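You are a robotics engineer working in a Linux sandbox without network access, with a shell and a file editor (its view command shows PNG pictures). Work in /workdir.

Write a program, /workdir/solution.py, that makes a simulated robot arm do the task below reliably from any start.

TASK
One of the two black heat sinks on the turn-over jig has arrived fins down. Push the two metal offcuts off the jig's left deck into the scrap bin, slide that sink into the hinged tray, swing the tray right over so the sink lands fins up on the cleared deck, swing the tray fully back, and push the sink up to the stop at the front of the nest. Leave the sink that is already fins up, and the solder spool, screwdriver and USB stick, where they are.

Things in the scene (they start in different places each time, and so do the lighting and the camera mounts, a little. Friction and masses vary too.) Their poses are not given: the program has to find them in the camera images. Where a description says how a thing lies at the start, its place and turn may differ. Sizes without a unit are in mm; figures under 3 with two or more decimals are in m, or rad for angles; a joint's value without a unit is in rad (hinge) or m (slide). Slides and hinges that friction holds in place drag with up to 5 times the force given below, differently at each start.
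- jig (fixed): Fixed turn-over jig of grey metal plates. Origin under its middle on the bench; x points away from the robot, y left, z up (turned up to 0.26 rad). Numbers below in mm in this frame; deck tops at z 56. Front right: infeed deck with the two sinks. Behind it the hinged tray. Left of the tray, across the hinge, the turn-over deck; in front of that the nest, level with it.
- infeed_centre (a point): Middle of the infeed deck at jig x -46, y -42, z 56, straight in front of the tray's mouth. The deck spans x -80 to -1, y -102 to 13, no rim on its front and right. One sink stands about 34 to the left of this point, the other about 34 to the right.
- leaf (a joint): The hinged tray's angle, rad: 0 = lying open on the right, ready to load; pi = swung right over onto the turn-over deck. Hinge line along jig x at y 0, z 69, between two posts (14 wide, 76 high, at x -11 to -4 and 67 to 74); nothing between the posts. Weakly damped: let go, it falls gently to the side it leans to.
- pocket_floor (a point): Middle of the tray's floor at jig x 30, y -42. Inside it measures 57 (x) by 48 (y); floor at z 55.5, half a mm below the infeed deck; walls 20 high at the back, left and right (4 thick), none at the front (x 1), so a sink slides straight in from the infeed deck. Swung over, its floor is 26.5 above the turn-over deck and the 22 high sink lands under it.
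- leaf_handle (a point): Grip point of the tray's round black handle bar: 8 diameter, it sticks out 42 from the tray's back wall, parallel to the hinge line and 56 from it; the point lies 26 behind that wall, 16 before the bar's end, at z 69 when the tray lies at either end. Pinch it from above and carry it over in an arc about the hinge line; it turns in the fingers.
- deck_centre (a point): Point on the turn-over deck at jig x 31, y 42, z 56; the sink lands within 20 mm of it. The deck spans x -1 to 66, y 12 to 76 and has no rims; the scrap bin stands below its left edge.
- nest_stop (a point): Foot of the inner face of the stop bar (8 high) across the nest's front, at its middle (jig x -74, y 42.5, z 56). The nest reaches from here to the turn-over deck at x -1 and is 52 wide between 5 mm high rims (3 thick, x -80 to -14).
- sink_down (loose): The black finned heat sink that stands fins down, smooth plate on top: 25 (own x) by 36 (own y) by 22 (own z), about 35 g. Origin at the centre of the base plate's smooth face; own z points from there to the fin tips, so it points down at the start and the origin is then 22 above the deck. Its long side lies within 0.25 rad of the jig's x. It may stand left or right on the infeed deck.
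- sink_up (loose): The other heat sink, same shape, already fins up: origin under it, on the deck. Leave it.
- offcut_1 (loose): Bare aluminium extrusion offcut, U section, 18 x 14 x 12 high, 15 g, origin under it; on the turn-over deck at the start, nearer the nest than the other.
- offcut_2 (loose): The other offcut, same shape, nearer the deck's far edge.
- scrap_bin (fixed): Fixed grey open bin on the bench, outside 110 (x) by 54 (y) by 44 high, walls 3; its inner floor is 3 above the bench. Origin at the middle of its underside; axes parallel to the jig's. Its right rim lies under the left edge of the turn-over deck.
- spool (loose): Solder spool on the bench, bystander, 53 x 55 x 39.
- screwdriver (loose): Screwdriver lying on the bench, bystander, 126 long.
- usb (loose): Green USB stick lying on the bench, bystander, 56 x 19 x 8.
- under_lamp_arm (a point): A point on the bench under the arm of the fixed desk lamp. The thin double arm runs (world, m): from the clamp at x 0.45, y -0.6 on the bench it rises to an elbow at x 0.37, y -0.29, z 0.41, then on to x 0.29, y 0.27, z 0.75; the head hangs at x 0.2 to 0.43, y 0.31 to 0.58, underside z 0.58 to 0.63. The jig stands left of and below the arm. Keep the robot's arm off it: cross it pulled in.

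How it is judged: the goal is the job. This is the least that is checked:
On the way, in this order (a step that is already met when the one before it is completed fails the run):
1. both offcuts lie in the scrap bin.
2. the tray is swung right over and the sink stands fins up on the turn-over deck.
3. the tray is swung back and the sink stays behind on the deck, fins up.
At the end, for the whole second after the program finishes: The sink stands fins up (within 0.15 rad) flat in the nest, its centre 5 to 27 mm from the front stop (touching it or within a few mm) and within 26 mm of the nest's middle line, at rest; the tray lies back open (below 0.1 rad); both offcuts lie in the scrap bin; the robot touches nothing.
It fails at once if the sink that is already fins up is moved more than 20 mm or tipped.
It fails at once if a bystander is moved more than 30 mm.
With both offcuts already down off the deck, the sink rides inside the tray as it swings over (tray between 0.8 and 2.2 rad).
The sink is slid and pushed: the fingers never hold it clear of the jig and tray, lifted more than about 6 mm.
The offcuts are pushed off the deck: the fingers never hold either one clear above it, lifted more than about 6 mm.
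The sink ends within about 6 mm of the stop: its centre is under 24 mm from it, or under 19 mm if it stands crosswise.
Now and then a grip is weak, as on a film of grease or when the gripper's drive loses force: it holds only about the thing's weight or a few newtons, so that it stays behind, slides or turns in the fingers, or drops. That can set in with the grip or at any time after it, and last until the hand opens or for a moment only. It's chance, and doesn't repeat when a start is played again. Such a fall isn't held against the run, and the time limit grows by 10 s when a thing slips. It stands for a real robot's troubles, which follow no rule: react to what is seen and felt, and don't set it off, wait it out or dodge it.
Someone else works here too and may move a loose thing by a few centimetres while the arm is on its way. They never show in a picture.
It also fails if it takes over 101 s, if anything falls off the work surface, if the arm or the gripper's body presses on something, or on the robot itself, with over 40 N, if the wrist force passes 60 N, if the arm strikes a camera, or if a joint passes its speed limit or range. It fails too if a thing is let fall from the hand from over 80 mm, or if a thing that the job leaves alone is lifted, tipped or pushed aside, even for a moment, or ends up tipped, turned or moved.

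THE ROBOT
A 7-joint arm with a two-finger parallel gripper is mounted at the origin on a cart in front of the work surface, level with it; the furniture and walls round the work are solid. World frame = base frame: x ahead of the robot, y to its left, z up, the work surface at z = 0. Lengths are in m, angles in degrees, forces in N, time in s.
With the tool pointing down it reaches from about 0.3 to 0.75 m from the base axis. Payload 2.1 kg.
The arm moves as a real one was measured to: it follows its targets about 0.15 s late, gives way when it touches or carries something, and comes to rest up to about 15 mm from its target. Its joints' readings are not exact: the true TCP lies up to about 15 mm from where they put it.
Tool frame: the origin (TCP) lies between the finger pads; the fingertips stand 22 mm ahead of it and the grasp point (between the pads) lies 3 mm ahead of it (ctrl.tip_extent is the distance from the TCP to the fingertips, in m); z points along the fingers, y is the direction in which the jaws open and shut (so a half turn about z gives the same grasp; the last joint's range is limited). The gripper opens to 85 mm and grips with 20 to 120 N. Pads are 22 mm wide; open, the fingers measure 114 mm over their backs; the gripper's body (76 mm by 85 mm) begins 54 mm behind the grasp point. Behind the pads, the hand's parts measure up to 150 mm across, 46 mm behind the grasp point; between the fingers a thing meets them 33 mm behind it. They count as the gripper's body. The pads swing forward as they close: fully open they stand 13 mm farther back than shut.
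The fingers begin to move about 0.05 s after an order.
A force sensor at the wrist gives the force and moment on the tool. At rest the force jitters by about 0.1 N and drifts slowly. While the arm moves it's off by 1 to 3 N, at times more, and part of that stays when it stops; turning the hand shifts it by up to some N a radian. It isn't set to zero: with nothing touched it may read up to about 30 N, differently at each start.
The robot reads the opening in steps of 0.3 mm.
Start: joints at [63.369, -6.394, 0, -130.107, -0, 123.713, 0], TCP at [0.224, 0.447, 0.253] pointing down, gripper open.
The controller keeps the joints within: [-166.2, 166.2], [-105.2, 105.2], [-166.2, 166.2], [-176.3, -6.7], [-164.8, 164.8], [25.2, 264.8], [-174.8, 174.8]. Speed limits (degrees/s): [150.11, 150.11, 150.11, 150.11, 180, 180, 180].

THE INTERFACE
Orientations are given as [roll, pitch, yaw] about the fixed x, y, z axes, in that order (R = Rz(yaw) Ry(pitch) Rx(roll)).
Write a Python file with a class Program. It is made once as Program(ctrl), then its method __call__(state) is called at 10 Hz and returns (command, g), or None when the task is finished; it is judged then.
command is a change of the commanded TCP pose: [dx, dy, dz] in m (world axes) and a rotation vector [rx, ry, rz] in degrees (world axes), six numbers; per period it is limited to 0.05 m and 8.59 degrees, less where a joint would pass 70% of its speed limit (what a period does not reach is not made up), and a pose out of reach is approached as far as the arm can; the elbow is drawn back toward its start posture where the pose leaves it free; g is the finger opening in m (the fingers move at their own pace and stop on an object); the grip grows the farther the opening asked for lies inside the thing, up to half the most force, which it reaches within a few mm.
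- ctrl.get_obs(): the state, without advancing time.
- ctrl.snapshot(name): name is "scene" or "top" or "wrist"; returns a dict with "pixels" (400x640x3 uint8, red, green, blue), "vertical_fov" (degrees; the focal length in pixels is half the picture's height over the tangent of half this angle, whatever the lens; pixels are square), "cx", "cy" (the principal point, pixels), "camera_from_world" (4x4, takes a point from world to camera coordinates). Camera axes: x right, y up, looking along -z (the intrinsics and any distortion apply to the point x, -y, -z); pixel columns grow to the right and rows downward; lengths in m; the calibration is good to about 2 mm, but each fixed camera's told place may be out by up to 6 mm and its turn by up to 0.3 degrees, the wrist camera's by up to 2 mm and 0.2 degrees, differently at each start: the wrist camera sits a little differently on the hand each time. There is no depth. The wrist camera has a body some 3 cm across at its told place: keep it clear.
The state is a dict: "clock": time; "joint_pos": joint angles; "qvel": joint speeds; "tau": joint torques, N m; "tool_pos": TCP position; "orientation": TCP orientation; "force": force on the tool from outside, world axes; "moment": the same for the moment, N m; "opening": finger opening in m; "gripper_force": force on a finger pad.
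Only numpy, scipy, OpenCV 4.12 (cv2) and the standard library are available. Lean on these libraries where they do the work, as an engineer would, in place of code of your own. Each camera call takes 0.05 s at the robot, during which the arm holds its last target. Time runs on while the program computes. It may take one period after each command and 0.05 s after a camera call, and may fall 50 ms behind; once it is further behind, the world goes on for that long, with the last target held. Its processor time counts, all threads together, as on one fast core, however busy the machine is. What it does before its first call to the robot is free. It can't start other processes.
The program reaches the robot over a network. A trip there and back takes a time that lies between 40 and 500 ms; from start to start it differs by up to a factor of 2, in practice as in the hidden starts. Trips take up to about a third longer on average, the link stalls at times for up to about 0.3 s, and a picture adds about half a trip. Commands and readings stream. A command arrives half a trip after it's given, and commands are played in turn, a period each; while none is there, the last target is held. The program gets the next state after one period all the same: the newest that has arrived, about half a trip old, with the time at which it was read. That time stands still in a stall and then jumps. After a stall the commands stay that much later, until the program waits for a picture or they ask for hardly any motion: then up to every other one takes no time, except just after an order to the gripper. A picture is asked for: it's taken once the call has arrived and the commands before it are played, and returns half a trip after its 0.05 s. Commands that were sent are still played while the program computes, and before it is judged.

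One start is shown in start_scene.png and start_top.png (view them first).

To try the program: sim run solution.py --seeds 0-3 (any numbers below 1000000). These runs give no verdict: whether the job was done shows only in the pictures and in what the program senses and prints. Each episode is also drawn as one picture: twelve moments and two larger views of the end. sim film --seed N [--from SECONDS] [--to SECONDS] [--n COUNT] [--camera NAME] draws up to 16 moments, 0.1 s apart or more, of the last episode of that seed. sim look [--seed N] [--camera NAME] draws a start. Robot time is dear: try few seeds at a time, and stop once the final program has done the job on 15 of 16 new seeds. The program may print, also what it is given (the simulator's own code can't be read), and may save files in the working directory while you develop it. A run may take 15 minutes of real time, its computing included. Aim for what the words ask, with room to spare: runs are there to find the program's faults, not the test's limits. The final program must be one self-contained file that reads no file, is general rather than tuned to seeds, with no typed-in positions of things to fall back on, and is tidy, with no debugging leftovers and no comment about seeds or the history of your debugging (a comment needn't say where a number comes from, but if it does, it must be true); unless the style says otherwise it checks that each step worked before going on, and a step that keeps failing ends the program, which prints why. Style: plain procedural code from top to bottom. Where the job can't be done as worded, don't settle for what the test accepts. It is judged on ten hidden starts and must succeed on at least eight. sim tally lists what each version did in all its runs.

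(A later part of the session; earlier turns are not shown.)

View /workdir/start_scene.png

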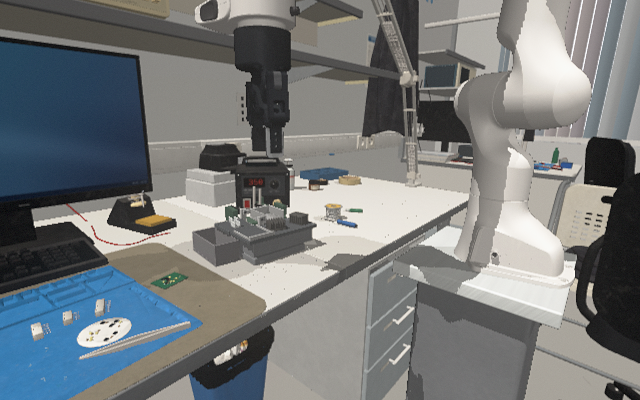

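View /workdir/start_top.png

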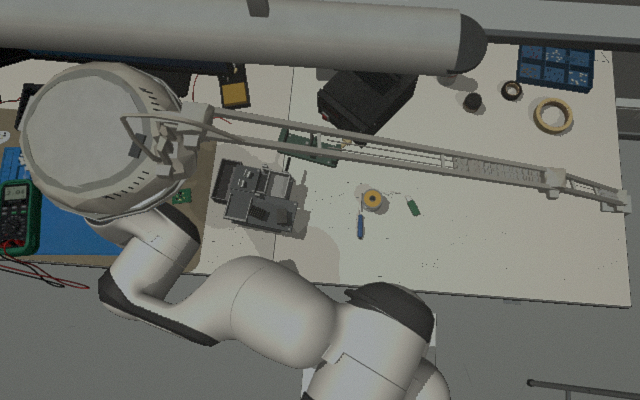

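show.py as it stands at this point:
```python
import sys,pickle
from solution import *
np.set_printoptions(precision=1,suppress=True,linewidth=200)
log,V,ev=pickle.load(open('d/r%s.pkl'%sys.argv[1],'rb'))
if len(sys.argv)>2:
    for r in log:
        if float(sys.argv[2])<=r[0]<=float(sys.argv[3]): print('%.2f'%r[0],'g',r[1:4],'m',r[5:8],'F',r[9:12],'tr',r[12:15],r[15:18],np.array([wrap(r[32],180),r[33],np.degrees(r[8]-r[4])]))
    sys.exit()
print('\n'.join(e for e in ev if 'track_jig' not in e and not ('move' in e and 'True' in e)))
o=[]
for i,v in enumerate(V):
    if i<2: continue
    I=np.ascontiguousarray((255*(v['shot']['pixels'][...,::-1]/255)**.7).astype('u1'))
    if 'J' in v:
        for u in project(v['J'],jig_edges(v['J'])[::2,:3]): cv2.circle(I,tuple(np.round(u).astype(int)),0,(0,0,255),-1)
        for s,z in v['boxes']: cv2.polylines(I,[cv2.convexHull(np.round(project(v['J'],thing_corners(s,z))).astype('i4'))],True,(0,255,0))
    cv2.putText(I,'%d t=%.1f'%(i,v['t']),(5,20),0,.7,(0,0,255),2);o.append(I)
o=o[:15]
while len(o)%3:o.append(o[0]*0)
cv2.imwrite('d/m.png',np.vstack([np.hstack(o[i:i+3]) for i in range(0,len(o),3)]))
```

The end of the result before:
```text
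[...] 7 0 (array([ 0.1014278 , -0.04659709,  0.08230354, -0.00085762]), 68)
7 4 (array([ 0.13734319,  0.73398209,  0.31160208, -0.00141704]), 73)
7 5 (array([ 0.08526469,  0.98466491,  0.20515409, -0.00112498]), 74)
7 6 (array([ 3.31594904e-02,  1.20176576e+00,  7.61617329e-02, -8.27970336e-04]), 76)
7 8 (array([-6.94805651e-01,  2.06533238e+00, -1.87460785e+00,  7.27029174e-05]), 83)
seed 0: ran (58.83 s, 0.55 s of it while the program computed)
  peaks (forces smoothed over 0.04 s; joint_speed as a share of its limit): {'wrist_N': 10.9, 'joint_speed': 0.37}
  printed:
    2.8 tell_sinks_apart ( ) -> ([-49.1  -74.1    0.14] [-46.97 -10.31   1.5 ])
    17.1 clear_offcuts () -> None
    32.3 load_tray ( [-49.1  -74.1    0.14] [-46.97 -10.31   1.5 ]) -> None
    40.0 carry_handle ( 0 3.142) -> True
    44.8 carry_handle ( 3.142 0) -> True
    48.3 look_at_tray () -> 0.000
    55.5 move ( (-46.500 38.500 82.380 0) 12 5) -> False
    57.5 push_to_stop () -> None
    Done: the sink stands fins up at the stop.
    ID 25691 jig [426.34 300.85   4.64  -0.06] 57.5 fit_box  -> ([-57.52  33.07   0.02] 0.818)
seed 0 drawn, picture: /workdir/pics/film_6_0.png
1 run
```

```bash
cd /workdir; python3 show.py 25691 | tail -42; python3 show.py 25691 3 60 | awk 'NR%3==0' | tr -s ' '
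```

View /workdir/d/m.png

```text
17.1 fit_box  -> ([-49.47 -73.93   0.15] 0.798)
17.1 fit_box  -> ([-46.61 -10.1    1.5 ] 0.762)
17.1 fit_box  -> ([69. 12.  0.] -0.000)
17.1 clear_offcuts () -> None
VIEW 6
19.6 fit_edges  -> ([423.75 301.35   2.04  -0.06] 97)
19.6 fit_box  -> ([-49.79 -72.82   0.17] 0.763)
22.1 descend ( -49.791 -72.820 87.200 1.740 1.200) -> True
22.9 pinch ( 36.000) -> True
22.9 plan_slide ((-49.791 -72.820 0.169) [-46.97 -10.31   1.5 ]) -> [[-37.79 -54.     0.  ]
 [-20.   -48.     0.  ]
 [ 10.   -48.     0.  ]]
24.5 slide ( [[-37.79 -54.     0.  ]] 1.571 87.200) -> True
VIEW 7
24.9 fit_edges  -> ([423.16 302.33   1.88  -0.06] 79)
24.9 fit_box  -> ([-37.18 -53.07  -0.01] 0.663)
29.2 slide ( ([-20. -48.   0.] [ 10. -48.   0.] (25.000 -36.000 0.000)) 1.571 87.200) -> True
VIEW 8
32.3 fit_edges  -> ([424.38 297.84   2.61  -0.07] 123)
32.3 sink_in_tray () -> True
32.3 fit_box  -> ([  18.11 -103.17    0.25] 0.001)
32.3 load_tray ( [-49.1  -74.1    0.14] [-46.97 -10.31   1.5 ]) -> None
35.5 descend ( 88.000 -56.000 78.840 0 1.500) -> True
36.3 pinch ( 8) -> True
40.0 carry_handle ( 0 3.142) -> True
41.2 pinch ( 8) -> True
44.8 carry_handle ( 3.142 0) -> True
VIEW 9
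48.3 fit_edges  -> ([426.09 294.86   2.63  -0.07] 86)
48.3 tray_angle () -> 0.000
48.3 look_at_tray () -> 0.000
VIEW 10
50.1 fit_edges  -> ([426.07 297.26   3.76  -0.07] 94)
50.1 fit_box  -> ([25.   33.73  0.01] 0.832)
50.1 ribbing ( [25.   33.73  0.01]) -> 0.461
52.9 descend ( 59.120 33.734 82.380 0 1.500) -> True
55.5 move ( (-46.500 38.500 82.380 0) 12 5) -> False
VIEW 11
57.5 fit_edges  -> ([426.34 300.85   4.64  -0.06] 140)
57.5 fit_box  -> ([-57.52  33.07   0.02] 0.818)
57.5 ribbing ( [-57.52  33.07   0.02]) -> 0.383
57.5 push_to_stop () -> None
3.31 g [ 23.5 1.2 134.3] m [ -0.3 11. 169. ] F [ 1.6 -1.4 0.1] tr [-0.2 0.2 0.7] [ 0. 69.5 0. ] [-0.7 0.2 -0.1]
3.59 g [ 32. -2. 122.] m [ 13.8 -0.5 148.7] F [ 1.1 -1.1 0.3] tr [-0.2 0.3 0.7] [ 0. 26.4 0. ] [-0.7 0.2 -0.5]
3.91 g [ 32. -2. 122.] m [ 31.9 -5.4 118.4] F [ 2.4 -1.4 -1. ] tr [-0.1 0.6 0.9] [0. 0. 0.] [-0.9 0.3 -0.1]
4.55 g [ 35.2 4. 118.8] m [ 34.1 -0.7 120.2] F [ 1.7 -1.4 -0.1] tr [-0.2 0.9 1.4] [0. 0. 0.] [-0.6 0.2 0.2]
4.85 g [ 40.9 19.9 109.2] m [ 33.5 1.1 120.4] F [ 1.7 -2.2 -0.2] tr [-0.2 1. 1.6] [0. 0. 0.] [-0.5 0.2 0.4]
5.16 g [ 41.6 21.9 108. ] m [ 36.3 14.7 113.8] F [ 0.7 -2. -0.9] tr [0.1 0.8 1.5] [0. 0. 0.] [-0.4 0.2 0.6]
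5.45 g [ 41.6 21.9 106.8] m [ 40.9 22.1 106.7] F [0. 0. 0.] tr [0.5 0.6 1.6] [0. 0. 0.] [-0.6 0.3 0.6]
5.75 g [41.6 21.9 97.1] m [ 41.8 22.4 107.2] F [ 0. -0.2 -0.2] tr [0.5 0.5 1.6] [0. 0. 0.] [-0.4 0.3 0.5]
6.06 g [41.6 21.9 86.1] m [ 41.2 21.8 102.2] F [0.3 0.2 0.1] tr [0.5 0.5 1.6] [0. 0. 0.] [-0.4 0.4 0.5]
6.36 g [41.6 21.9 82.5] m [40.8 21.5 89.8] F [ 0.1 -0. 0. ] tr [0.7 0.6 1.6] [0. 0. 0.] [-0.4 0.4 0.5]
6.64 g [41.6 23.4 82.5] m [41. 21.7 82.3] F [ 0.1 0. -0.1] tr [0.9 0.6 1.6] [0. 0. 0.] [-0.4 0.4 0.5]
6.95 g [41.6 34.9 82.5] m [40.8 22.1 81.9] F [-0.2 0. 0. ] tr [1.1 0.6 1.7] [0. 0. 0.] [-0.3 0.4 0.4]
7.25 g [41.6 48. 82.5] m [41. 32.7 84.2] F [-0.2 0.1 -0.6] tr [1.2 0.6 1.5] [0. 0. 0.] [0. 0. 0.5]
7.55 g [41.6 61. 82.5] m [42.8 45.7 84. ] F [ 0.3 -0.7 1.3] tr [1.1 0.6 1.3] [ 0. -0. 0.8] [ 0.4 -0.3 0.5]
7.85 g [41.6 72.6 82.5] m [43. 58.7 84.1] F [ 0.4 -1. 1.7] tr [0.9 0.6 1.1] [ 0. -0. 0.9] [ 0.4 -0.4 0.5]
8.13 g [41.6 74. 82.5] m [43. 70.4 84.4] F [ 0. -0.4 0.2] tr [0.8 0.6 1. ] [ 0. -0. 0.] [ 0.4 -0.4 0.5]
8.46 g [41.6 74. 98.3] m [42.7 78.2 81.1] F [-0.2 0.3 -0. ] tr [ 0.5 -0.1 1.2] [0. 0. 0.] [ 0.5 -0.3 0.5]
8.74 g [ 41.6 74. 119.4] m [43.8 79. 85.4] F [ 0.5 0.1 -0.6] tr [ 0.2 -0.8 1.2] [0. 0. 0.] [ 0.6 -0.5 0.5]
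9.03 g [ 39.7 58.8 122. ] m [ 44.3 78.1 110.9] F [ 0.1 -0.6 1.4] tr [-0. -1.1 1.3] [0. 0. 0.] [ 0.8 -0.6 0.4]
9.36 g [ 33.9 13.2 122. ] m [ 43.9 72.6 122. ] F [0.1 1.6 0.3] tr [-0.1 -1.3 1.2] [0. 0. 0.] [ 0.7 -0.4 0.1]
9.63 g [ 32. -2. 122.] m [ 42.3 33.1 117.4] F [ 1.5 -0.3 0.1] tr [-0.2 -1.3 1.3] [0. 0. 0.] [-0.4 0.8 -0.3]
9.96 g [ 32. -2. 122.] m [ 34.2 -4.4 121.6] F [-0.4 -0.9 -0.4] tr [-0.4 -1.1 1.3] [0. 0. 0.] [-0.4 0.7 -0.2]
10.62 g [ 23.3 10.7 115.1] m [ 32.2 -4.5 122.6] F [ 0. 0.2 -0. ] tr [-0.4 -0.3 1.2] [0. 0. 0.] [-0.1 0.4 -0.1]
10.91 g [ 14.6 23.3 108. ] m [ 25.1 4.4 119.7] F [ 1.1 -0.7 0.1] tr [-0.2 -0.2 1.1] [0. 0. 0.] [-0.2 0.5 0.4]
11.22 g [ 14.6 23.3 108. ] m [ 11.8 22.5 108.1] F [-0.2 0.5 -0.2] tr [ 0.2 -0.1 1. ] [0. 0. 0.] [-0.3 0.5 0.5]
11.53 g [ 14.6 23.3 108. ] m [ 11.4 23.7 106.7] F [-0. -0.2 -0.3] tr [ 1.1 -0.2 1.4] [0. 0. 0.] [-0.3 0.4 0.5]
11.82 g [ 14.6 23.3 106.8] m [ 13.9 24.6 108.4] F [0. 0. 0.] tr [ 1.6 -0.6 1.4] [0. 0. 0.] [-0.1 0.2 0.4]
12.12 g [14.6 23.3 97.1] m [ 15.6 23.7 108.2] F [0.3 0.2 0.1] tr [ 1.3 -0.8 1.3] [0. 0. 0.] [-0.1 0.2 0.2]
12.41 g [14.6 23.3 86.1] m [ 14.6 22.5 102.1] F [-0.4 0.6 0. ] tr [ 1.2 -0.7 1.3] [0. 0. 0.] [-0.3 0.4 0.2]
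12.72 g [14.6 23.3 82.5] m [14.2 22.2 89.4] F [0.1 0.2 0.4] tr [ 1.3 -0.5 1.3] [0. 0. 0.] [-0.3 0.4 0.2]
13.02 g [14.6 24.7 82.5] m [14.4 22.4 81.9] F [ 0.5 -0.1 -0.1] tr [ 1.4 -0.2 1.4] [0. 0. 0.] [-0.3 0.4 0.2]
13.32 g [14.6 35.9 82.5] m [14.5 22.5 81.9] F [ 0. -0.4 -0.1] tr [1.5 0.1 1.6] [0. 0. 0.] [-0.3 0.4 0.2]
13.62 g [14.6 48.6 82.5] m [15.2 33.2 84.1] F [-0.3 -0.2 -0.2] tr [1.3 0.1 1.4] [ 0. -0. 0.1] [ 0.1 -0. 0.5]
13.91 g [14.6 61.3 82.5] m [16.1 46.1 84. ] F [-0.2 -1.1 1.6] tr [1.2 0.1 1.2] [ 0. -0. 0.9] [ 0.4 -0.3 0.5]
14.22 g [14.6 72.6 82.5] m [16. 59. 84.1] F [ 0.3 -1. 1.5] tr [0.9 0.1 0.9] [ 0. -0. 1.] [ 0.5 -0.4 0.5]
14.53 g [14.6 74. 82.5] m [16. 71.3 84.3] F [0.3 0.2 0.7] tr [0.8 0.1 0.8] [ 0. -0. 0.] [ 0.5 -0.4 0.5]
14.82 g [14.6 74. 98.3] m [15.5 77.6 81. ] F [0.1 0.1 0.1] tr [ 0.5 -0.6 1. ] [0. 0. 0.] [ 0.4 -0.3 0.6]
15.12 g [ 14.6 74. 119.4] m [16.7 78.7 86.1] F [-0.1 0.5 -0.5] tr [ 0.3 -1.2 1.1] [0. 0. 0.] [ 0.6 -0.5 0.6]
15.43 g [ 18.1 58.8 122. ] m [ 17. 77.6 113.6] F [0.8 0.3 0.7] tr [ 0. -1.5 1.1] [0. 0. 0.] [ 0.7 -0.7 0.5]
15.72 g [ 28.5 13.2 122. ] m [ 18.3 72.3 122.4] F [0.1 1.3 0.9] tr [-0.1 -1.6 1.1] [0. 0. 0.] [ 0.6 -0.6 0.1]
16.02 g [ 32. -2. 122.] m [ 31.3 26.8 118.2] F [ 0.6 -0.6 0. ] tr [-0.1 -1.6 1.1] [0. 0. 0.] [-0.5 0.2 -0.2]
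16.32 g [ 32. -2. 122.] m [ 35.1 -6.2 121.6] F [ 0.4 -0.7 0.2] tr [-0.3 -1.4 1.2] [0. 0. 0.] [-0.6 0.4 -0.1]
16.62 g [ 32. -2. 122.] m [ 33.6 -6.1 121.8] F [ 0.2 0.2 -0.1] tr [-0.8 -0.5 1.2] [0. 0. 0.] [-0.4 0.3 0. ]
17.26 g [ 26.6 -6.9 122. ] m [ 32.1 -4.2 121.8] F [0.3 0.1 0.2] tr [-1.1 0. 1.3] [46. 0. 0.] [-0.4 0.3 -6.2]
17.56 g [ 10.4 -21.3 122. ] m [ 30.2 -4.6 121. ] F [ 0. 1.2 -1. ] tr [-1.3 0.3 1.4] [46. 30.8 0. ] [ -0.4 0.4 -23.5]
17.83 g [ -5.8 -35.7 122. ] m [ 19. -12.9 119.3] F [0.4 1.3 0.2] tr [-1.3 0.3 1.5] [46. 46.1 0. ] [ -0.3 0.7 -30.8]
18.16 g [-22.1 -50.1 122. ] m [ 0.7 -29.2 120.4] F [-0.9 0.9 -0.7] tr [-1.3 0.2 1.6] [46. 46.1 0. ] [ 0.2 0.8 -29.8]
18.38 g [-38.3 -64.5 122. ] m [-11.4 -39.7 120.4] F [-0.2 2.2 1.3] tr [-1.2 0.2 1.7] [46. 46.1 0. ] [ 0.4 0.8 -35.2]
18.77 g [-49.1 -74.1 122. ] m [-32.3 -58. 120.6] F [-1.9 1.4 0.7] tr [-1.2 0.2 1.7] [46. 46.1 0. ] [ 0.6 0.6 -23.5]
19.05 g [-49.1 -74.1 122. ] m [-47.5 -70.2 120.6] F [-2.9 1.2 0. ] tr [-1.1 -0. 2. ] [46. 46.1 0. ] [ 0.8 0.5 -6.4]
19.66 g [-48.4 -74.9 115.6] m [-50.1 -76.8 124.2] F [-2.7 1.9 0.2] tr [-0.3 -0.2 1.8] [46. 46.1 0. ] [ 0.6 0.3 -1. ]
19.97 g [-49.8 -72.8 108. ] m [-50.2 -76.9 122.2] F [-2.6 1.2 0.9] tr [ 0.6 -0.2 1.6] [46. 46.1 0. ] [ 0.6 0.3 -1.7]
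20.27 g [-49.8 -72.8 108. ] m [-52.1 -74.6 107.5] F [-2.8 1.3 -0.2] tr [1.3 0.2 1.6] [46. 46.1 0. ] [ 0.7 0.3 -0.3]
20.57 g [-49.8 -72.8 108. ] m [-49.8 -72.8 107.6] F [-2.7 1.6 0.2] tr [1.7 0.4 2. ] [46. 46.1 0. ] [ 0.5 0.2 -0.1]
20.86 g [-49.8 -72.8 101.1] m [-48.6 -72. 108.6] F [-0.2 -0.2 0.4] tr [1.5 0.2 1.9] [46. 46.1 0. ] [ 0.4 0.1 -0.1]
21.15 g [-49.8 -72.8 90.7] m [-49.5 -72.5 106.4] F [0.1 0.2 0.6] tr [1.2 0.1 1.8] [46. 46.1 0. ] [ 0.6 0.2 -0.1]
21.46 g [-49.8 -72.8 87.2] m [-51. -73.6 95.5] F [-0.5 0.2 0.2] tr [1.4 0.2 1.8] [46. 46.1 0. ] [ 0.7 0.3 -0.1]
21.76 g [-49.8 -72.8 87.2] m [-50.9 -73.3 87.1] F [-0.1 0.4 0.4] tr [1.8 0.3 1.8] [46. 46.1 0. ] [ 0.7 0.2 -0.1]
22.05 g [-49.8 -72.8 87.2] m [-50.9 -73.3 86.6] F [-0.3 0.1 0.5] tr [2.1 0.5 2. ] [46. 46.1 0. ] [ 0.7 0.2 -0.1]
22.36 g [-49.8 -72.8 87.2] m [-49.2 -72.1 87.9] F [-0.3 0.3 0.4] tr [2.2 0.5 2. ] [36. 46.1 0. ] [ 0.6 0.2 -0.1]
22.67 g [-49.8 -72.8 87.2] m [-49. -71.9 87.8] F [-0.3 -0.1 0.3] tr [2.2 0.5 2. ] [33. 41. 0.] [ 0.5 0.1 -0.1]
22.94 g [-49.2 -71.9 87.1] m [-48.5 -71.6 88.2] F [-0.6 -0.2 1.4] tr [2.1 0.4 1.9] [33. 34.2 53.3] [0.5 0.1 0.4]
23.26 g [-44.6 -64.8 86.1] m [-48.5 -71.6 88.2] F [-0.6 -0.4 1.4] tr [2. 0.5 1.6] [33. 34.2 53.3] [0.5 0.1 4.1]
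23.56 g [-39.5 -56.7 85.1] m [-47.6 -70.2 88.2] F [-0. -0.5 0.5] tr [1.9 0.5 1.1] [33. 34.2 53.2] [0.5 0.1 7.5]
23.85 g [-37.8 -54. 84.7] m [-42.7 -62.4 88.3] F [-1.3 -1.3 4.1] tr [1.8 0.5 1.2] [33. 34.2 53.4] [ 0.2 -0. 5.4]
24.06 g [-37.8 -54. 84.7] m [-39.4 -57.2 88.3] F [-2.2 -2.2 4.8] tr [1.7 0.5 1.7] [33. 34.2 53.5] [ 0.1 -0.1 2.6]
24.47 g [-36.5 -54.3 84.8] m [-37.2 -55. 88.4] F [-1.8 -2.6 5.5] tr [1.6 0.5 2.3] [33. 34.2 53.5] [ 0.1 -0.1 0.6]
25.19 g [-28.7 -51.4 84.8] m [-37.1 -54.9 88.5] F [-1.5 -1.5 3.1] tr [1.6 0.6 2.9] [33. 34.2 53.3] [ 0.1 -0.1 0.4]
25.49 g [-21. -48.4 84.7] m [-31.4 -51.2 88.6] F [-1.4 -0.2 2.9] tr [1.6 0.5 3.1] [33. 34.2 53.3] [-0. -0.2 0.2]
25.77 g [-16.7 -48. 84.7] m [-22.9 -48.1 88.6] F [-1.8 0. 3.1] tr [1.7 0.2 3.3] [33. 34.2 53.3] [-0.1 -0.2 -0.1]
26.09 g [ -6.7 -48. 84.7] m [-18.7 -46.9 88.6] F [-2.3 -0.3 4.1] tr [ 1.7 -0.1 3.6] [33. 34.2 53.3] [ 0. -0.1 -0.1]
26.37 g [ 3.3 -48. 84.7] m [-13.3 -47.2 88.7] F [-1.4 -0.7 2.5] tr [ 1.7 -0.3 3.6] [33. 34.2 53.3] [-0.1 -0.2 -0.1]
26.68 g [ 10. -48. 84.7] m [ -2.1 -47.3 88.8] F [-1.7 0.4 2.5] tr [ 1.7 -0.5 3.6] [33. 34.2 53.3] [-0.2 -0.2 -0.1]
26.92 g [ 15. -44. 84.7] m [ 5.6 -47.5 88.9] F [-1.5 0.4 2.2] tr [ 1.7 -0.6 3.5] [33. 34.2 53.3] [-0.2 -0.2 -0.1]
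27.26 g [ 22.5 -38. 84.7] m [ 11.4 -47.4 88.8] F [-1.9 -0.4 3.4] tr [ 1.6 -0.6 3.7] [33. 34.2 53.3] [-0.1 -0. -0.1]
27.56 g [ 25. -36. 84.7] m [ 16. -44.3 88.9] F [-1.1 -0.4 1.5] tr [ 1.5 -0.4 3.6] [33. 34.2 53.3] [-0.2 -0.1 -0.1]
27.88 g [ 25. -36. 84.7] m [ 24.8 -38.5 88.4] F [-2.8 -1.9 6. ] tr [ 1.2 -0.1 4. ] [33. 34.2 53.4] [-0.1 -0.1 -0.1]
28.19 g [ 25. -36. 84.7] m [ 27. -37. 88.5] F [-1.2 -0.5 2.3] tr [0.7 0.3 3.7] [33. 34.2 53.4] [-0.1 -0. -0.1]
28.42 g [ 25. -36. 84.7] m [ 26.9 -37. 88.5] F [-0.9 -0.6 2.4] tr [0.2 0.6 3.6] [33. 34.2 53.4] [-0.1 -0. -0.1]
28.79 g [ 25. -36. 84.7] m [ 26.9 -36.9 88.5] F [-0.1 -1.3 2.2] tr [-0.2 0.9 3.6] [33. 34.2 53.4] [-0.1 -0. -0. ]
29.09 g [ 25. -36. 84.7] m [ 26.6 -36.5 88.5] F [ 0.9 -0.7 1.7] tr [-0.7 1.1 3.4] [33. 34.2 53.5] [-0.1 -0. 0. ]
29.39 g [ 25. -36. 84.7] m [ 26.2 -35.9 88.5] F [ 0.7 -0.6 1.5] tr [-0.7 1.1 3.4] [43. 34.2 53.5] [-0.1 -0. 0.1]
29.68 g [ 25. -36. 99.6] m [ 24. -35.7 87.3] F [0. 0.2 0.1] tr [-0.6 1. 3.3] [43. 43.1 0. ] [0.1 0.1 0.2]
29.99 g [ 25. -36. 119.5] m [ 25.9 -34.4 91.4] F [-0. 0.7 -0.9] tr [-0.5 0.9 3.3] [43. 43.1 0. ] [-0.3 -0.2 0.2]
30.15 g [ 26.8 -35.6 122. ] m [ 28.8 -32.4 103.2] F [-0.4 0. 0.4] tr [-0.7 0.7 3.3] [24. 43.1 0. ] [-0.4 -0.3 6.7]
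30.58 g [ 32.1 -34.3 122. ] m [ 27.8 -33. 124.7] F [ 0.4 -0.2 -0.2] tr [-0.7 0. 2.9] [24. 25.1 0. ] [-0.3 -0.3 25.3]
30.88 g [ 37.5 -33. 122. ] m [ 28.7 -33. 123.7] F [0.1 0.3 0.2] tr [-0.6 -0.6 2.3] [24. 24.1 0. ] [-0.2 -0.2 32.5]
31.17 g [ 42.9 -31.7 122. ] m [ 35.2 -33.1 123.4] F [ 0.9 0.3 -0.2] tr [-0.5 -0.8 1.9] [24. 24.1 0. ] [-0.4 -0.4 34.1]
31.48 g [ 48.2 -30.4 122. ] m [ 41.3 -32.3 122.7] F [ 0.9 -0.4 1.2] tr [-0.5 -0.8 1.6] [24. 24.1 0. ] [-0.4 -0.5 33.1]
31.78 g [ 50. -30. 122.] m [ 46.8 -31.2 122.4] F [ 3. -0.1 0.3] tr [-0.5 -0.7 1.5] [24. 24.1 0. ] [-0.2 -0.7 20.3]
32.47 g [ 68.4 -40.6 121.6] m [ 51.3 -25.6 120.8] F [ 2.5 -1.2 0.4] tr [-0.8 -0.9 1.6] [24. 24.1 0. ] [-0.1 -0.7 1.1]
32.77 g [ 88. -56. 122.] m [ 61.2 -34.5 122.2] F [ 2.5 -0.4 0.7] tr [-0.8 -1. 1.6] [24. 24.1 0. ] [-0.1 -0.8 0.6]
33.08 g [ 88. -56. 110.3] m [ 88.7 -58.4 122.8] F [ 3.5 -1.7 0.4] tr [-0.8 -0.9 1.6] [24. 24.1 0. ] [-0.1 -0.8 -0.1]
33.38 g [ 88. -56. 108.] m [ 87.8 -58.5 115.5] F [ 2.4 -1.3 1. ] tr [-1.1 -0.2 1.5] [24. 24.1 0. ] [-0.4 -0.1 0. ]
33.64 g [ 88. -56. 108.] m [ 86.2 -58.4 107. ] F [ 3. -1.3 -0. ] tr [-0.5 0.6 1.7] [24. 24.1 0. ] [-0.6 0.2 0.1]
33.98 g [ 88. -56. 108.] m [ 86.8 -56.1 108.1] F [ 2.6 -1.6 0.3] tr [0. 0.8 1.8] [24. 24.1 0. ] [-0.5 0.1 0.3]
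34.27 g [ 88. -56. 100.7] m [ 87.9 -55. 108.9] F [ 0.1 -0.2 -0.1] tr [0.1 0.6 1.6] [24. 24.1 0. ] [-0.3 0.1 0.3]
34.57 g [ 88. -56. 89.8] m [ 87.1 -55.7 105.6] F [-0.6 -0. 0.5] tr [0.2 0.4 1.5] [24. 24.1 0. ] [-0.3 0.4 0.2]
34.88 g [ 88. -56. 80.1] m [ 87. -56. 97.6] F [-0.2 0.7 0.5] tr [0.4 0.4 1.5] [24. 24.1 0. ] [-0.3 0.4 0.2]
35.17 g [ 88. -56. 78.8] m [ 86.8 -56.4 86.4] F [ 0. -0.5 0.1] tr [0.7 0.4 1.5] [24. 24.1 0. ] [-0.3 0.4 0.1]
35.48 g [ 88. -56. 78.8] m [ 87. -56.2 78.3] F [-0.4 -0.2 -0.2] tr [1. 0.5 1.5] [19. 24.1 0. ] [-0.3 0.4 0.1]
35.77 g [ 88. -56. 78.8] m [ 86.9 -55.9 78.2] F [ 0.1 -0.1 -0.2] tr [1. 0.5 1.5] [ 5. 24.1 0. ] [-0.2 0.5 0.1]
36.08 g [ 88. -56. 78.8] m [ 87.6 -55.5 78.7] F [-0.1 -0.2 0.2] tr [1. 0.5 1.5] [5. 9.2 0. ] [-0.1 0.4 0.2]
36.34 g [ 88. -55.6 85.9] m [ 87.6 -55.3 78.8] F [-1. -0.6 1.5] tr [1. 0.5 1.5] [ 5. 6.1 45.9] [-0.1 0.4 0.3]
36.67 g [ 88. -49.1 105.8] m [ 87.7 -55.3 78.8] F [-1.8 -1. 1.1] tr [1. 0.5 1.5] [ 5. 6.1 45.9] [-0.1 0.4 0.3]
36.95 g [ 88. -35.7 122. ] m [ 87.9 -55. 83. ] F [-1.4 -2.8 -5.1] tr [1. 0.5 1.5] [ 5. 6.1 45.4] [-0.2 0.3 0.5]
37.27 g [ 88. -17.3 132.1] m [ 87.9 -49.5 105.2] F [-0.9 -5.5 -3.8] tr [1. 0.5 1.5] [ 5. 6.1 44.5] [-0.6 0.3 0.5]
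37.56 g [ 88. 3.5 134.7] m [ 88.2 -37.5 122.7] F [-2.5 -8.8 2.8] tr [1. 0.5 1.5] [ 5. 6.1 44.2] [-0.7 0.2 0.5]
37.85 g [ 88. 23.8 129.5] m [ 88.3 -19.7 135.3] F [-0.4 -6.7 1.8] tr [1. 0.5 1.5] [ 5. 5.8 43.2] [-0.7 0. 0.5]
38.17 g [ 88. 40.8 117.2] m [ 88.6 6.1 140.4] F [ 0.5 -5.3 3.4] tr [1. 0.5 1.5] [ 5. 5.8 42. ] [-0.4 -0.4 0.6]
38.47 g [88. 52.1 99.5] m [ 89. 27.4 132.1] F [ 3. -1.8 3. ] tr [1. 0.5 1.5] [ 5. 5.8 43.9] [-0.3 -0.3 0.5]
38.76 g [88. 56. 81.2] m [ 89.4 43.5 118. ] F [ 2.8 -1.1 1.8] tr [1. 0.5 1.5] [ 5. 5.8 44.6] [-0.4 -0.1 0.5]
39.06 g [88. 56. 78.8] m [89.6 53.6 98.6] F [1.7 0.2 4.9] tr [1. 0.5 1.5] [ 5. 5.8 46.2] [-0.3 -0.1 0.5]
39.37 g [88. 56. 78.8] m [89.7 56.6 81.4] F [0.9 0.8 3.9] tr [1. 0.5 1.5] [ 5. 5.8 47.2] [-0.2 -0.1 0.5]
39.67 g [88. 56. 78.8] m [89.6 56.6 81.2] F [0.8 0.3 3.6] tr [1. 0.5 1.5] [24. 5.8 47.1] [-0.2 -0.1 0.5]
39.98 g [88. 56. 78.8] m [89. 56.1 79.1] F [-0.1 0. -0.4] tr [1. 0.5 1.5] [24. 24.1 0. ] [-0.4 0. 0.5]
40.27 g [88. 56. 78.8] m [88.9 56. 78.6] F [0.1 0.1 0. ] tr [1. 0.5 1.5] [24. 24.1 0. ] [-0.4 0.1 0.5]
40.57 g [88. 56. 78.8] m [88.9 56. 78.6] F [ 0.1 0.1 -0.1] tr [1. 0.5 1.5] [14. 24.1 0. ] [-0.4 0.1 0.5]
40.87 g [88. 56. 78.8] m [88.9 56. 78.6] F [-0. 0.4 -0. ] tr [1. 0.5 1.5] [ 5. 13.9 0. ] [-0.4 0.1 0.5]
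41.17 g [88. 56. 81.2] m [88.9 56.8 78.8] F [-1.1 0.1 1.3] tr [1. 0.5 1.5] [ 5. 6.1 46.2] [-0.3 0. 0.5]
41.46 g [88. 52.1 99.5] m [88.9 56.8 78.8] F [-0.8 -0.1 1.2] tr [1. 0.5 1.5] [ 5. 6.1 46.2] [-0.3 0. 0.5]
41.77 g [ 88. 40.8 117.2] m [89.2 56.6 85. ] F [-3.6 -0.1 -6.2] tr [1. 0.5 1.5] [ 5. 6.1 45.6] [-0.2 -0. 0.4]
42.08 g [ 88. 23.8 129.5] m [ 89.1 50.9 104.7] F [-3.3 1.9 -4.2] tr [1. 0.5 1.5] [ 5. 6.1 44.7] [0.1 0.1 0.1]
42.38 g [ 88. 3.5 134.7] m [ 88.8 39.1 121.5] F [-4. 3.7 -2.4] tr [1. 0.5 1.5] [ 5. 6.1 44. ] [0.5 0.1 0.1]
42.67 g [ 88. -17.3 132.1] m [ 88.4 23.4 133. ] F [-4.8 4.9 0.6] tr [1. 0.5 1.5] [ 5. 5.8 43.4] [ 0.9 -0. 0.1]
42.98 g [ 88. -35.7 122. ] m [ 87.8 0.7 139.4] F [-4.4 6. 5.8] tr [1. 0.5 1.5] [ 5. 5.8 42.9] [0.8 0.1 0. ]
43.24 g [ 88. -49.1 105.8] m [ 87.3 -22.5 136.3] F [-4.4 -0.8 12.6] tr [1. 0.5 1.5] [ 5. 5.8 42.6] [ 0.4 0.5 -0. ]
43.57 g [ 88. -55.6 85.9] m [ 86.8 -44.2 117.8] F [-1.3 -0.8 5.6] tr [1. 0.5 1.5] [ 5. 5.8 43.6] [ 0.2 0.6 -0.1]
43.84 g [ 88. -56. 78.8] m [ 86.6 -53.1 98.9] F [-1.5 -0.7 4. ] tr [1. 0.5 1.5] [ 5. 5.8 44.7] [ 0. 0.7 -0.1]
44.17 g [ 88. -56. 78.8] m [ 86.7 -55.4 81. ] F [-4. 0.3 10.7] tr [1. 0.5 1.5] [ 5. 5.8 46.6] [-0. 0.6 0. ]
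44.48 g [ 88. -56. 78.8] m [ 86.7 -55.4 81.1] F [-4.4 -0.4 6.3] tr [1. 0.5 1.5] [24. 5.8 45.9] [0. 0.6 0. ]
44.77 g [ 88. -56. 81.6] m [ 86.9 -55.4 79.5] F [-0.2 -0. -0.3] tr [1.1 0.4 1.5] [24. 23.7 0. ] [ 0. 0.5 -0. ]
45.08 g [ 88. -56. 103.7] m [ 87. -55.3 78.9] F [ 0.2 -0.3 0.1] tr [1.3 0.2 1.5] [24. 24.1 0. ] [ 0. 0.5 -0. ]
45.35 g [ 88. -56. 128.6] m [ 91. -53. 87.2] F [ 0.3 -0.6 -0.5] tr [1.3 0.1 1.5] [24. 24.1 0. ] [ 0.5 -0.2 0. ]
45.64 g [ 88. -56. 153.4] m [ 93.8 -51. 113.7] F [ 0. 0.5 -0.4] tr [1.2 0. 1.5] [24. 24.1 0. ] [ 0.7 -0.5 0. ]
45.96 g [ 88. -56. 170.] m [ 93. -51.2 139.9] F [ 0.1 -0.2 -0.8] tr [ 1. -0.1 1.5] [24. 24.1 0. ] [ 0.7 -0.4 0.2]
46.27 g [ 90.5 -28. 170. ] m [ 92.6 -51.3 164.8] F [ 0.5 -0.3 0.2] tr [ 0.6 -0.5 1.5] [ 0. 24.1 0. ] [ 0.7 -0.4 0.3]
46.57 g [ 93. -0. 170.] m [ 90.7 -45.1 171. ] F [ 0.2 -0.7 0.1] tr [ 0.5 -0.5 1.5] [0. 0. 0.] [ 0.5 -0.4 0.5]
46.88 g [ 93. -0. 170.] m [ 90.6 -3.9 171.6] F [-0.5 1.7 -0. ] tr [ 0.6 -0.5 1.4] [0. 0. 0.] [ 0.7 -0.6 0.7]
47.17 g [ 93. -0. 170.] m [ 94.4 4.9 168.5] F [ 0. 0.1 -0. ] tr [ 0.3 -1.2 1.6] [0. 0. 0.] [ 0.4 -0.3 0.6]
47.47 g [ 93. -0. 170.] m [ 94.9 4.3 168.6] F [-0.2 -0. -0.1] tr [-0.3 -2.1 2.1] [0. 0. 0.] [ 0.4 -0.3 0.6]
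47.77 g [ 93. -0. 170.] m [ 95.9 3.2 169.6] F [-0.1 0. -0.1] tr [-1.1 -3. 2.3] [0. 0. 0.] [ 0.5 -0.4 0.4]
48.39 g [ 85.5 11.3 160.4] m [ 91.9 4.2 169.9] F [ 0. 0.1 -0. ] tr [-1.6 -3.4 2.3] [6. 0. 0.] [ 0.4 -0.3 0.4]
48.68 g [ 68.6 34.7 131.6] m [ 89. 4. 167.5] F [ 0.8 -1. 0.4] tr [-1.7 -3.5 2.4] [6. 6.1 0. ] [ 0.2 -0. 0.7]
48.99 g [ 63. 42.5 122. ] m [ 68.5 24.9 142.7] F [ 1. -1.8 0.1] tr [-1.6 -3.4 2.3] [6. 6.1 0. ] [-0.3 0.6 0.7]
49.29 g [ 63. 42.5 122. ] m [ 58.9 40.3 120.5] F [-0.2 0.5 -0.4] tr [-1.2 -3.3 2.4] [6. 6.1 0. ] [-0.4 0.5 0.6]
49.58 g [ 63. 42.5 122. ] m [ 59.4 40.6 120.4] F [-0.2 -0.1 -0.2] tr [-0.3 -2.7 2.9] [6. 6.1 0. ] [-0.3 0.4 0.6]
50.17 g [ 61.2 36.9 114.4] m [ 63. 39.5 122.2] F [ 0. -0.1 -0.2] tr [ 0. -2.5 2.7] [6. 6.1 0. ] [-0.1 0.1 0.5]
50.45 g [ 59.1 33.7 108. ] m [ 62.2 38.5 121.1] F [0.3 0.4 0.1] tr [ 0.2 -2.3 2.4] [6. 6.1 0. ] [-0.2 0.2 0.4]
50.73 g [ 59.1 33.7 108. ] m [ 57.8 32.1 109.1] F [-0.1 -0. -0.1] tr [ 0.6 -1.8 2. ] [6. 6.1 0. ] [-0.4 0.5 0.2]
51.05 g [ 59.1 33.7 108. ] m [ 57.9 32.2 108. ] F [-0.1 0. 0. ] tr [ 0.9 -1.5 2. ] [6. 6.1 0. ] [-0.4 0.4 0.2]
51.35 g [ 59.1 33.7 108. ] m [ 58.3 32.5 108.4] F [-0. -0.1 -0.2] tr [ 1.2 -1.2 1.9] [6. 6.1 0. ] [-0.3 0.4 0.2]
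51.67 g [ 59.1 33.7 104.3] m [ 58.8 32.9 108.9] F [-0. 0. -0.] tr [ 1.3 -0.9 1.7] [6. 6.1 0. ] [-0.3 0.4 0.2]
51.97 g [59.1 33.7 93.4] m [ 58.7 32.8 108. ] F [-0.2 -0.2 -0.1] tr [ 1.4 -0.7 1.5] [6. 6.1 0. ] [-0.3 0.4 0.2]
52.26 g [59.1 33.7 83.6] m [58.8 33.1 98.7] F [-0. 0. -0.] tr [ 1.6 -0.5 1.5] [6. 6.1 0. ] [-0.3 0.5 0.2]
52.56 g [59.1 33.7 82.4] m [58.9 33.3 87. ] F [ 0.3 -0.6 0.2] tr [ 1.6 -0.3 1.5] [6. 6.1 0. ] [-0.3 0.5 0.2]
52.87 g [57.6 33.8 82.4] m [59.1 33.4 81.9] F [ 0.3 -0. 0.1] tr [ 1.6 -0.2 1.6] [6. 6.1 0. ] [-0.3 0.5 0.2]
53.17 g [45.7 34.4 82.4] m [59.2 33.5 81.9] F [ 0.1 -0.2 0.2] tr [ 1.6 -0.2 1.7] [6. 6.1 0. ] [-0.2 0.4 0.2]
53.47 g [32.4 35. 82.4] m [53.4 36. 80.6] F [ 0.3 -0.4 0.8] tr [ 1.6 -0.4 1.9] [6. 6.1 0.4] [-0.3 0.4 0.5]
53.76 g [19. 35.7 82.4] m [39.8 37.4 80.9] F [ 0.2 0.1 -0.2] tr [ 1.6 -0.8 2.2] [6. 6.1 0.1] [-0.3 0.4 0.6]
54.06 g [ 5.6 36.3 82.4] m [26.4 37.2 81.3] F [ 0.3 -0. 0.6] tr [ 1.5 -1. 2.3] [6. 6.1 0.1] [-0.3 0.4 0.6]
54.35 g [-7.8 37. 82.4] m [13.2 37.4 81.5] F [ 0.4 0.2 -0.1] tr [ 1.5 -1.3 2.5] [6. 6.1 0.1] [-0.4 0.4 0.6]
54.65 g [-21.2 37.6 82.4] m [-0.3 37.7 81.7] F [-0.2 -0.5 -0.3] tr [ 1.5 -1.4 2.6] [6. 6.1 0.1] [-0.4 0.4 0.6]
54.96 g [-34.5 38.3 82.4] m [-14.2 38.1 81.9] F [ 0.1 -0.1 -0.3] tr [ 1.5 -1.5 2.7] [6. 6.1 0.1] [-0.4 0.4 0.6]
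55.27 g [-39.4 38.5 82.4] m [-27.9 38.3 82. ] F [ 0.1 -0.2 -0.1] tr [ 1.4 -1.6 2.7] [6. 6.1 0.1] [-0.5 0.4 0.6]
55.57 g [-26.7 38.5 85.4] m [-30.1 38.5 85.4] F [ 5.5 -0.8 0.7] tr [ 1.5 -1.7 2.6] [6. 6.1 2.7] [ 0.1 -0.4 0.2]
55.86 g [-23.7 38.5 89.3] m [-28. 38. 86.4] F [-0.9 0.1 0. ] tr [ 1.6 -1.6 2.2] [6. 6.1 0. ] [ 0.3 -0.6 0.4]
56.17 g [-23.7 38.5 113.1] m [-19.4 37.6 87.4] F [ 0. -0.1 -0.6] tr [ 1.2 -1.4 2.2] [6. 6.1 0. ] [ 0.2 -0.6 0.1]
56.46 g [-24.5 38.5 122. ] m [-16.7 39.9 98.9] F [-0.3 -0.5 -0.4] tr [ 0.6 -1.4 2.2] [6. 6.1 0. ] [ 0.2 -0.6 0.1]
56.77 g [-26.7 38.5 122. ] m [-17.3 39.7 124.1] F [ 0.5 -0.6 1.1] tr [-0.3 -1.6 2. ] [6. 6.1 0. ] [ 0.2 -0.8 0.2]
57.07 g [-26.7 38.5 122. ] m [-24.1 37.3 121.1] F [-0.3 0.3 -0.1] tr [-0.9 -1.5 1.7] [6. 6.1 0. ] [-0.2 -0.3 0.5]
```

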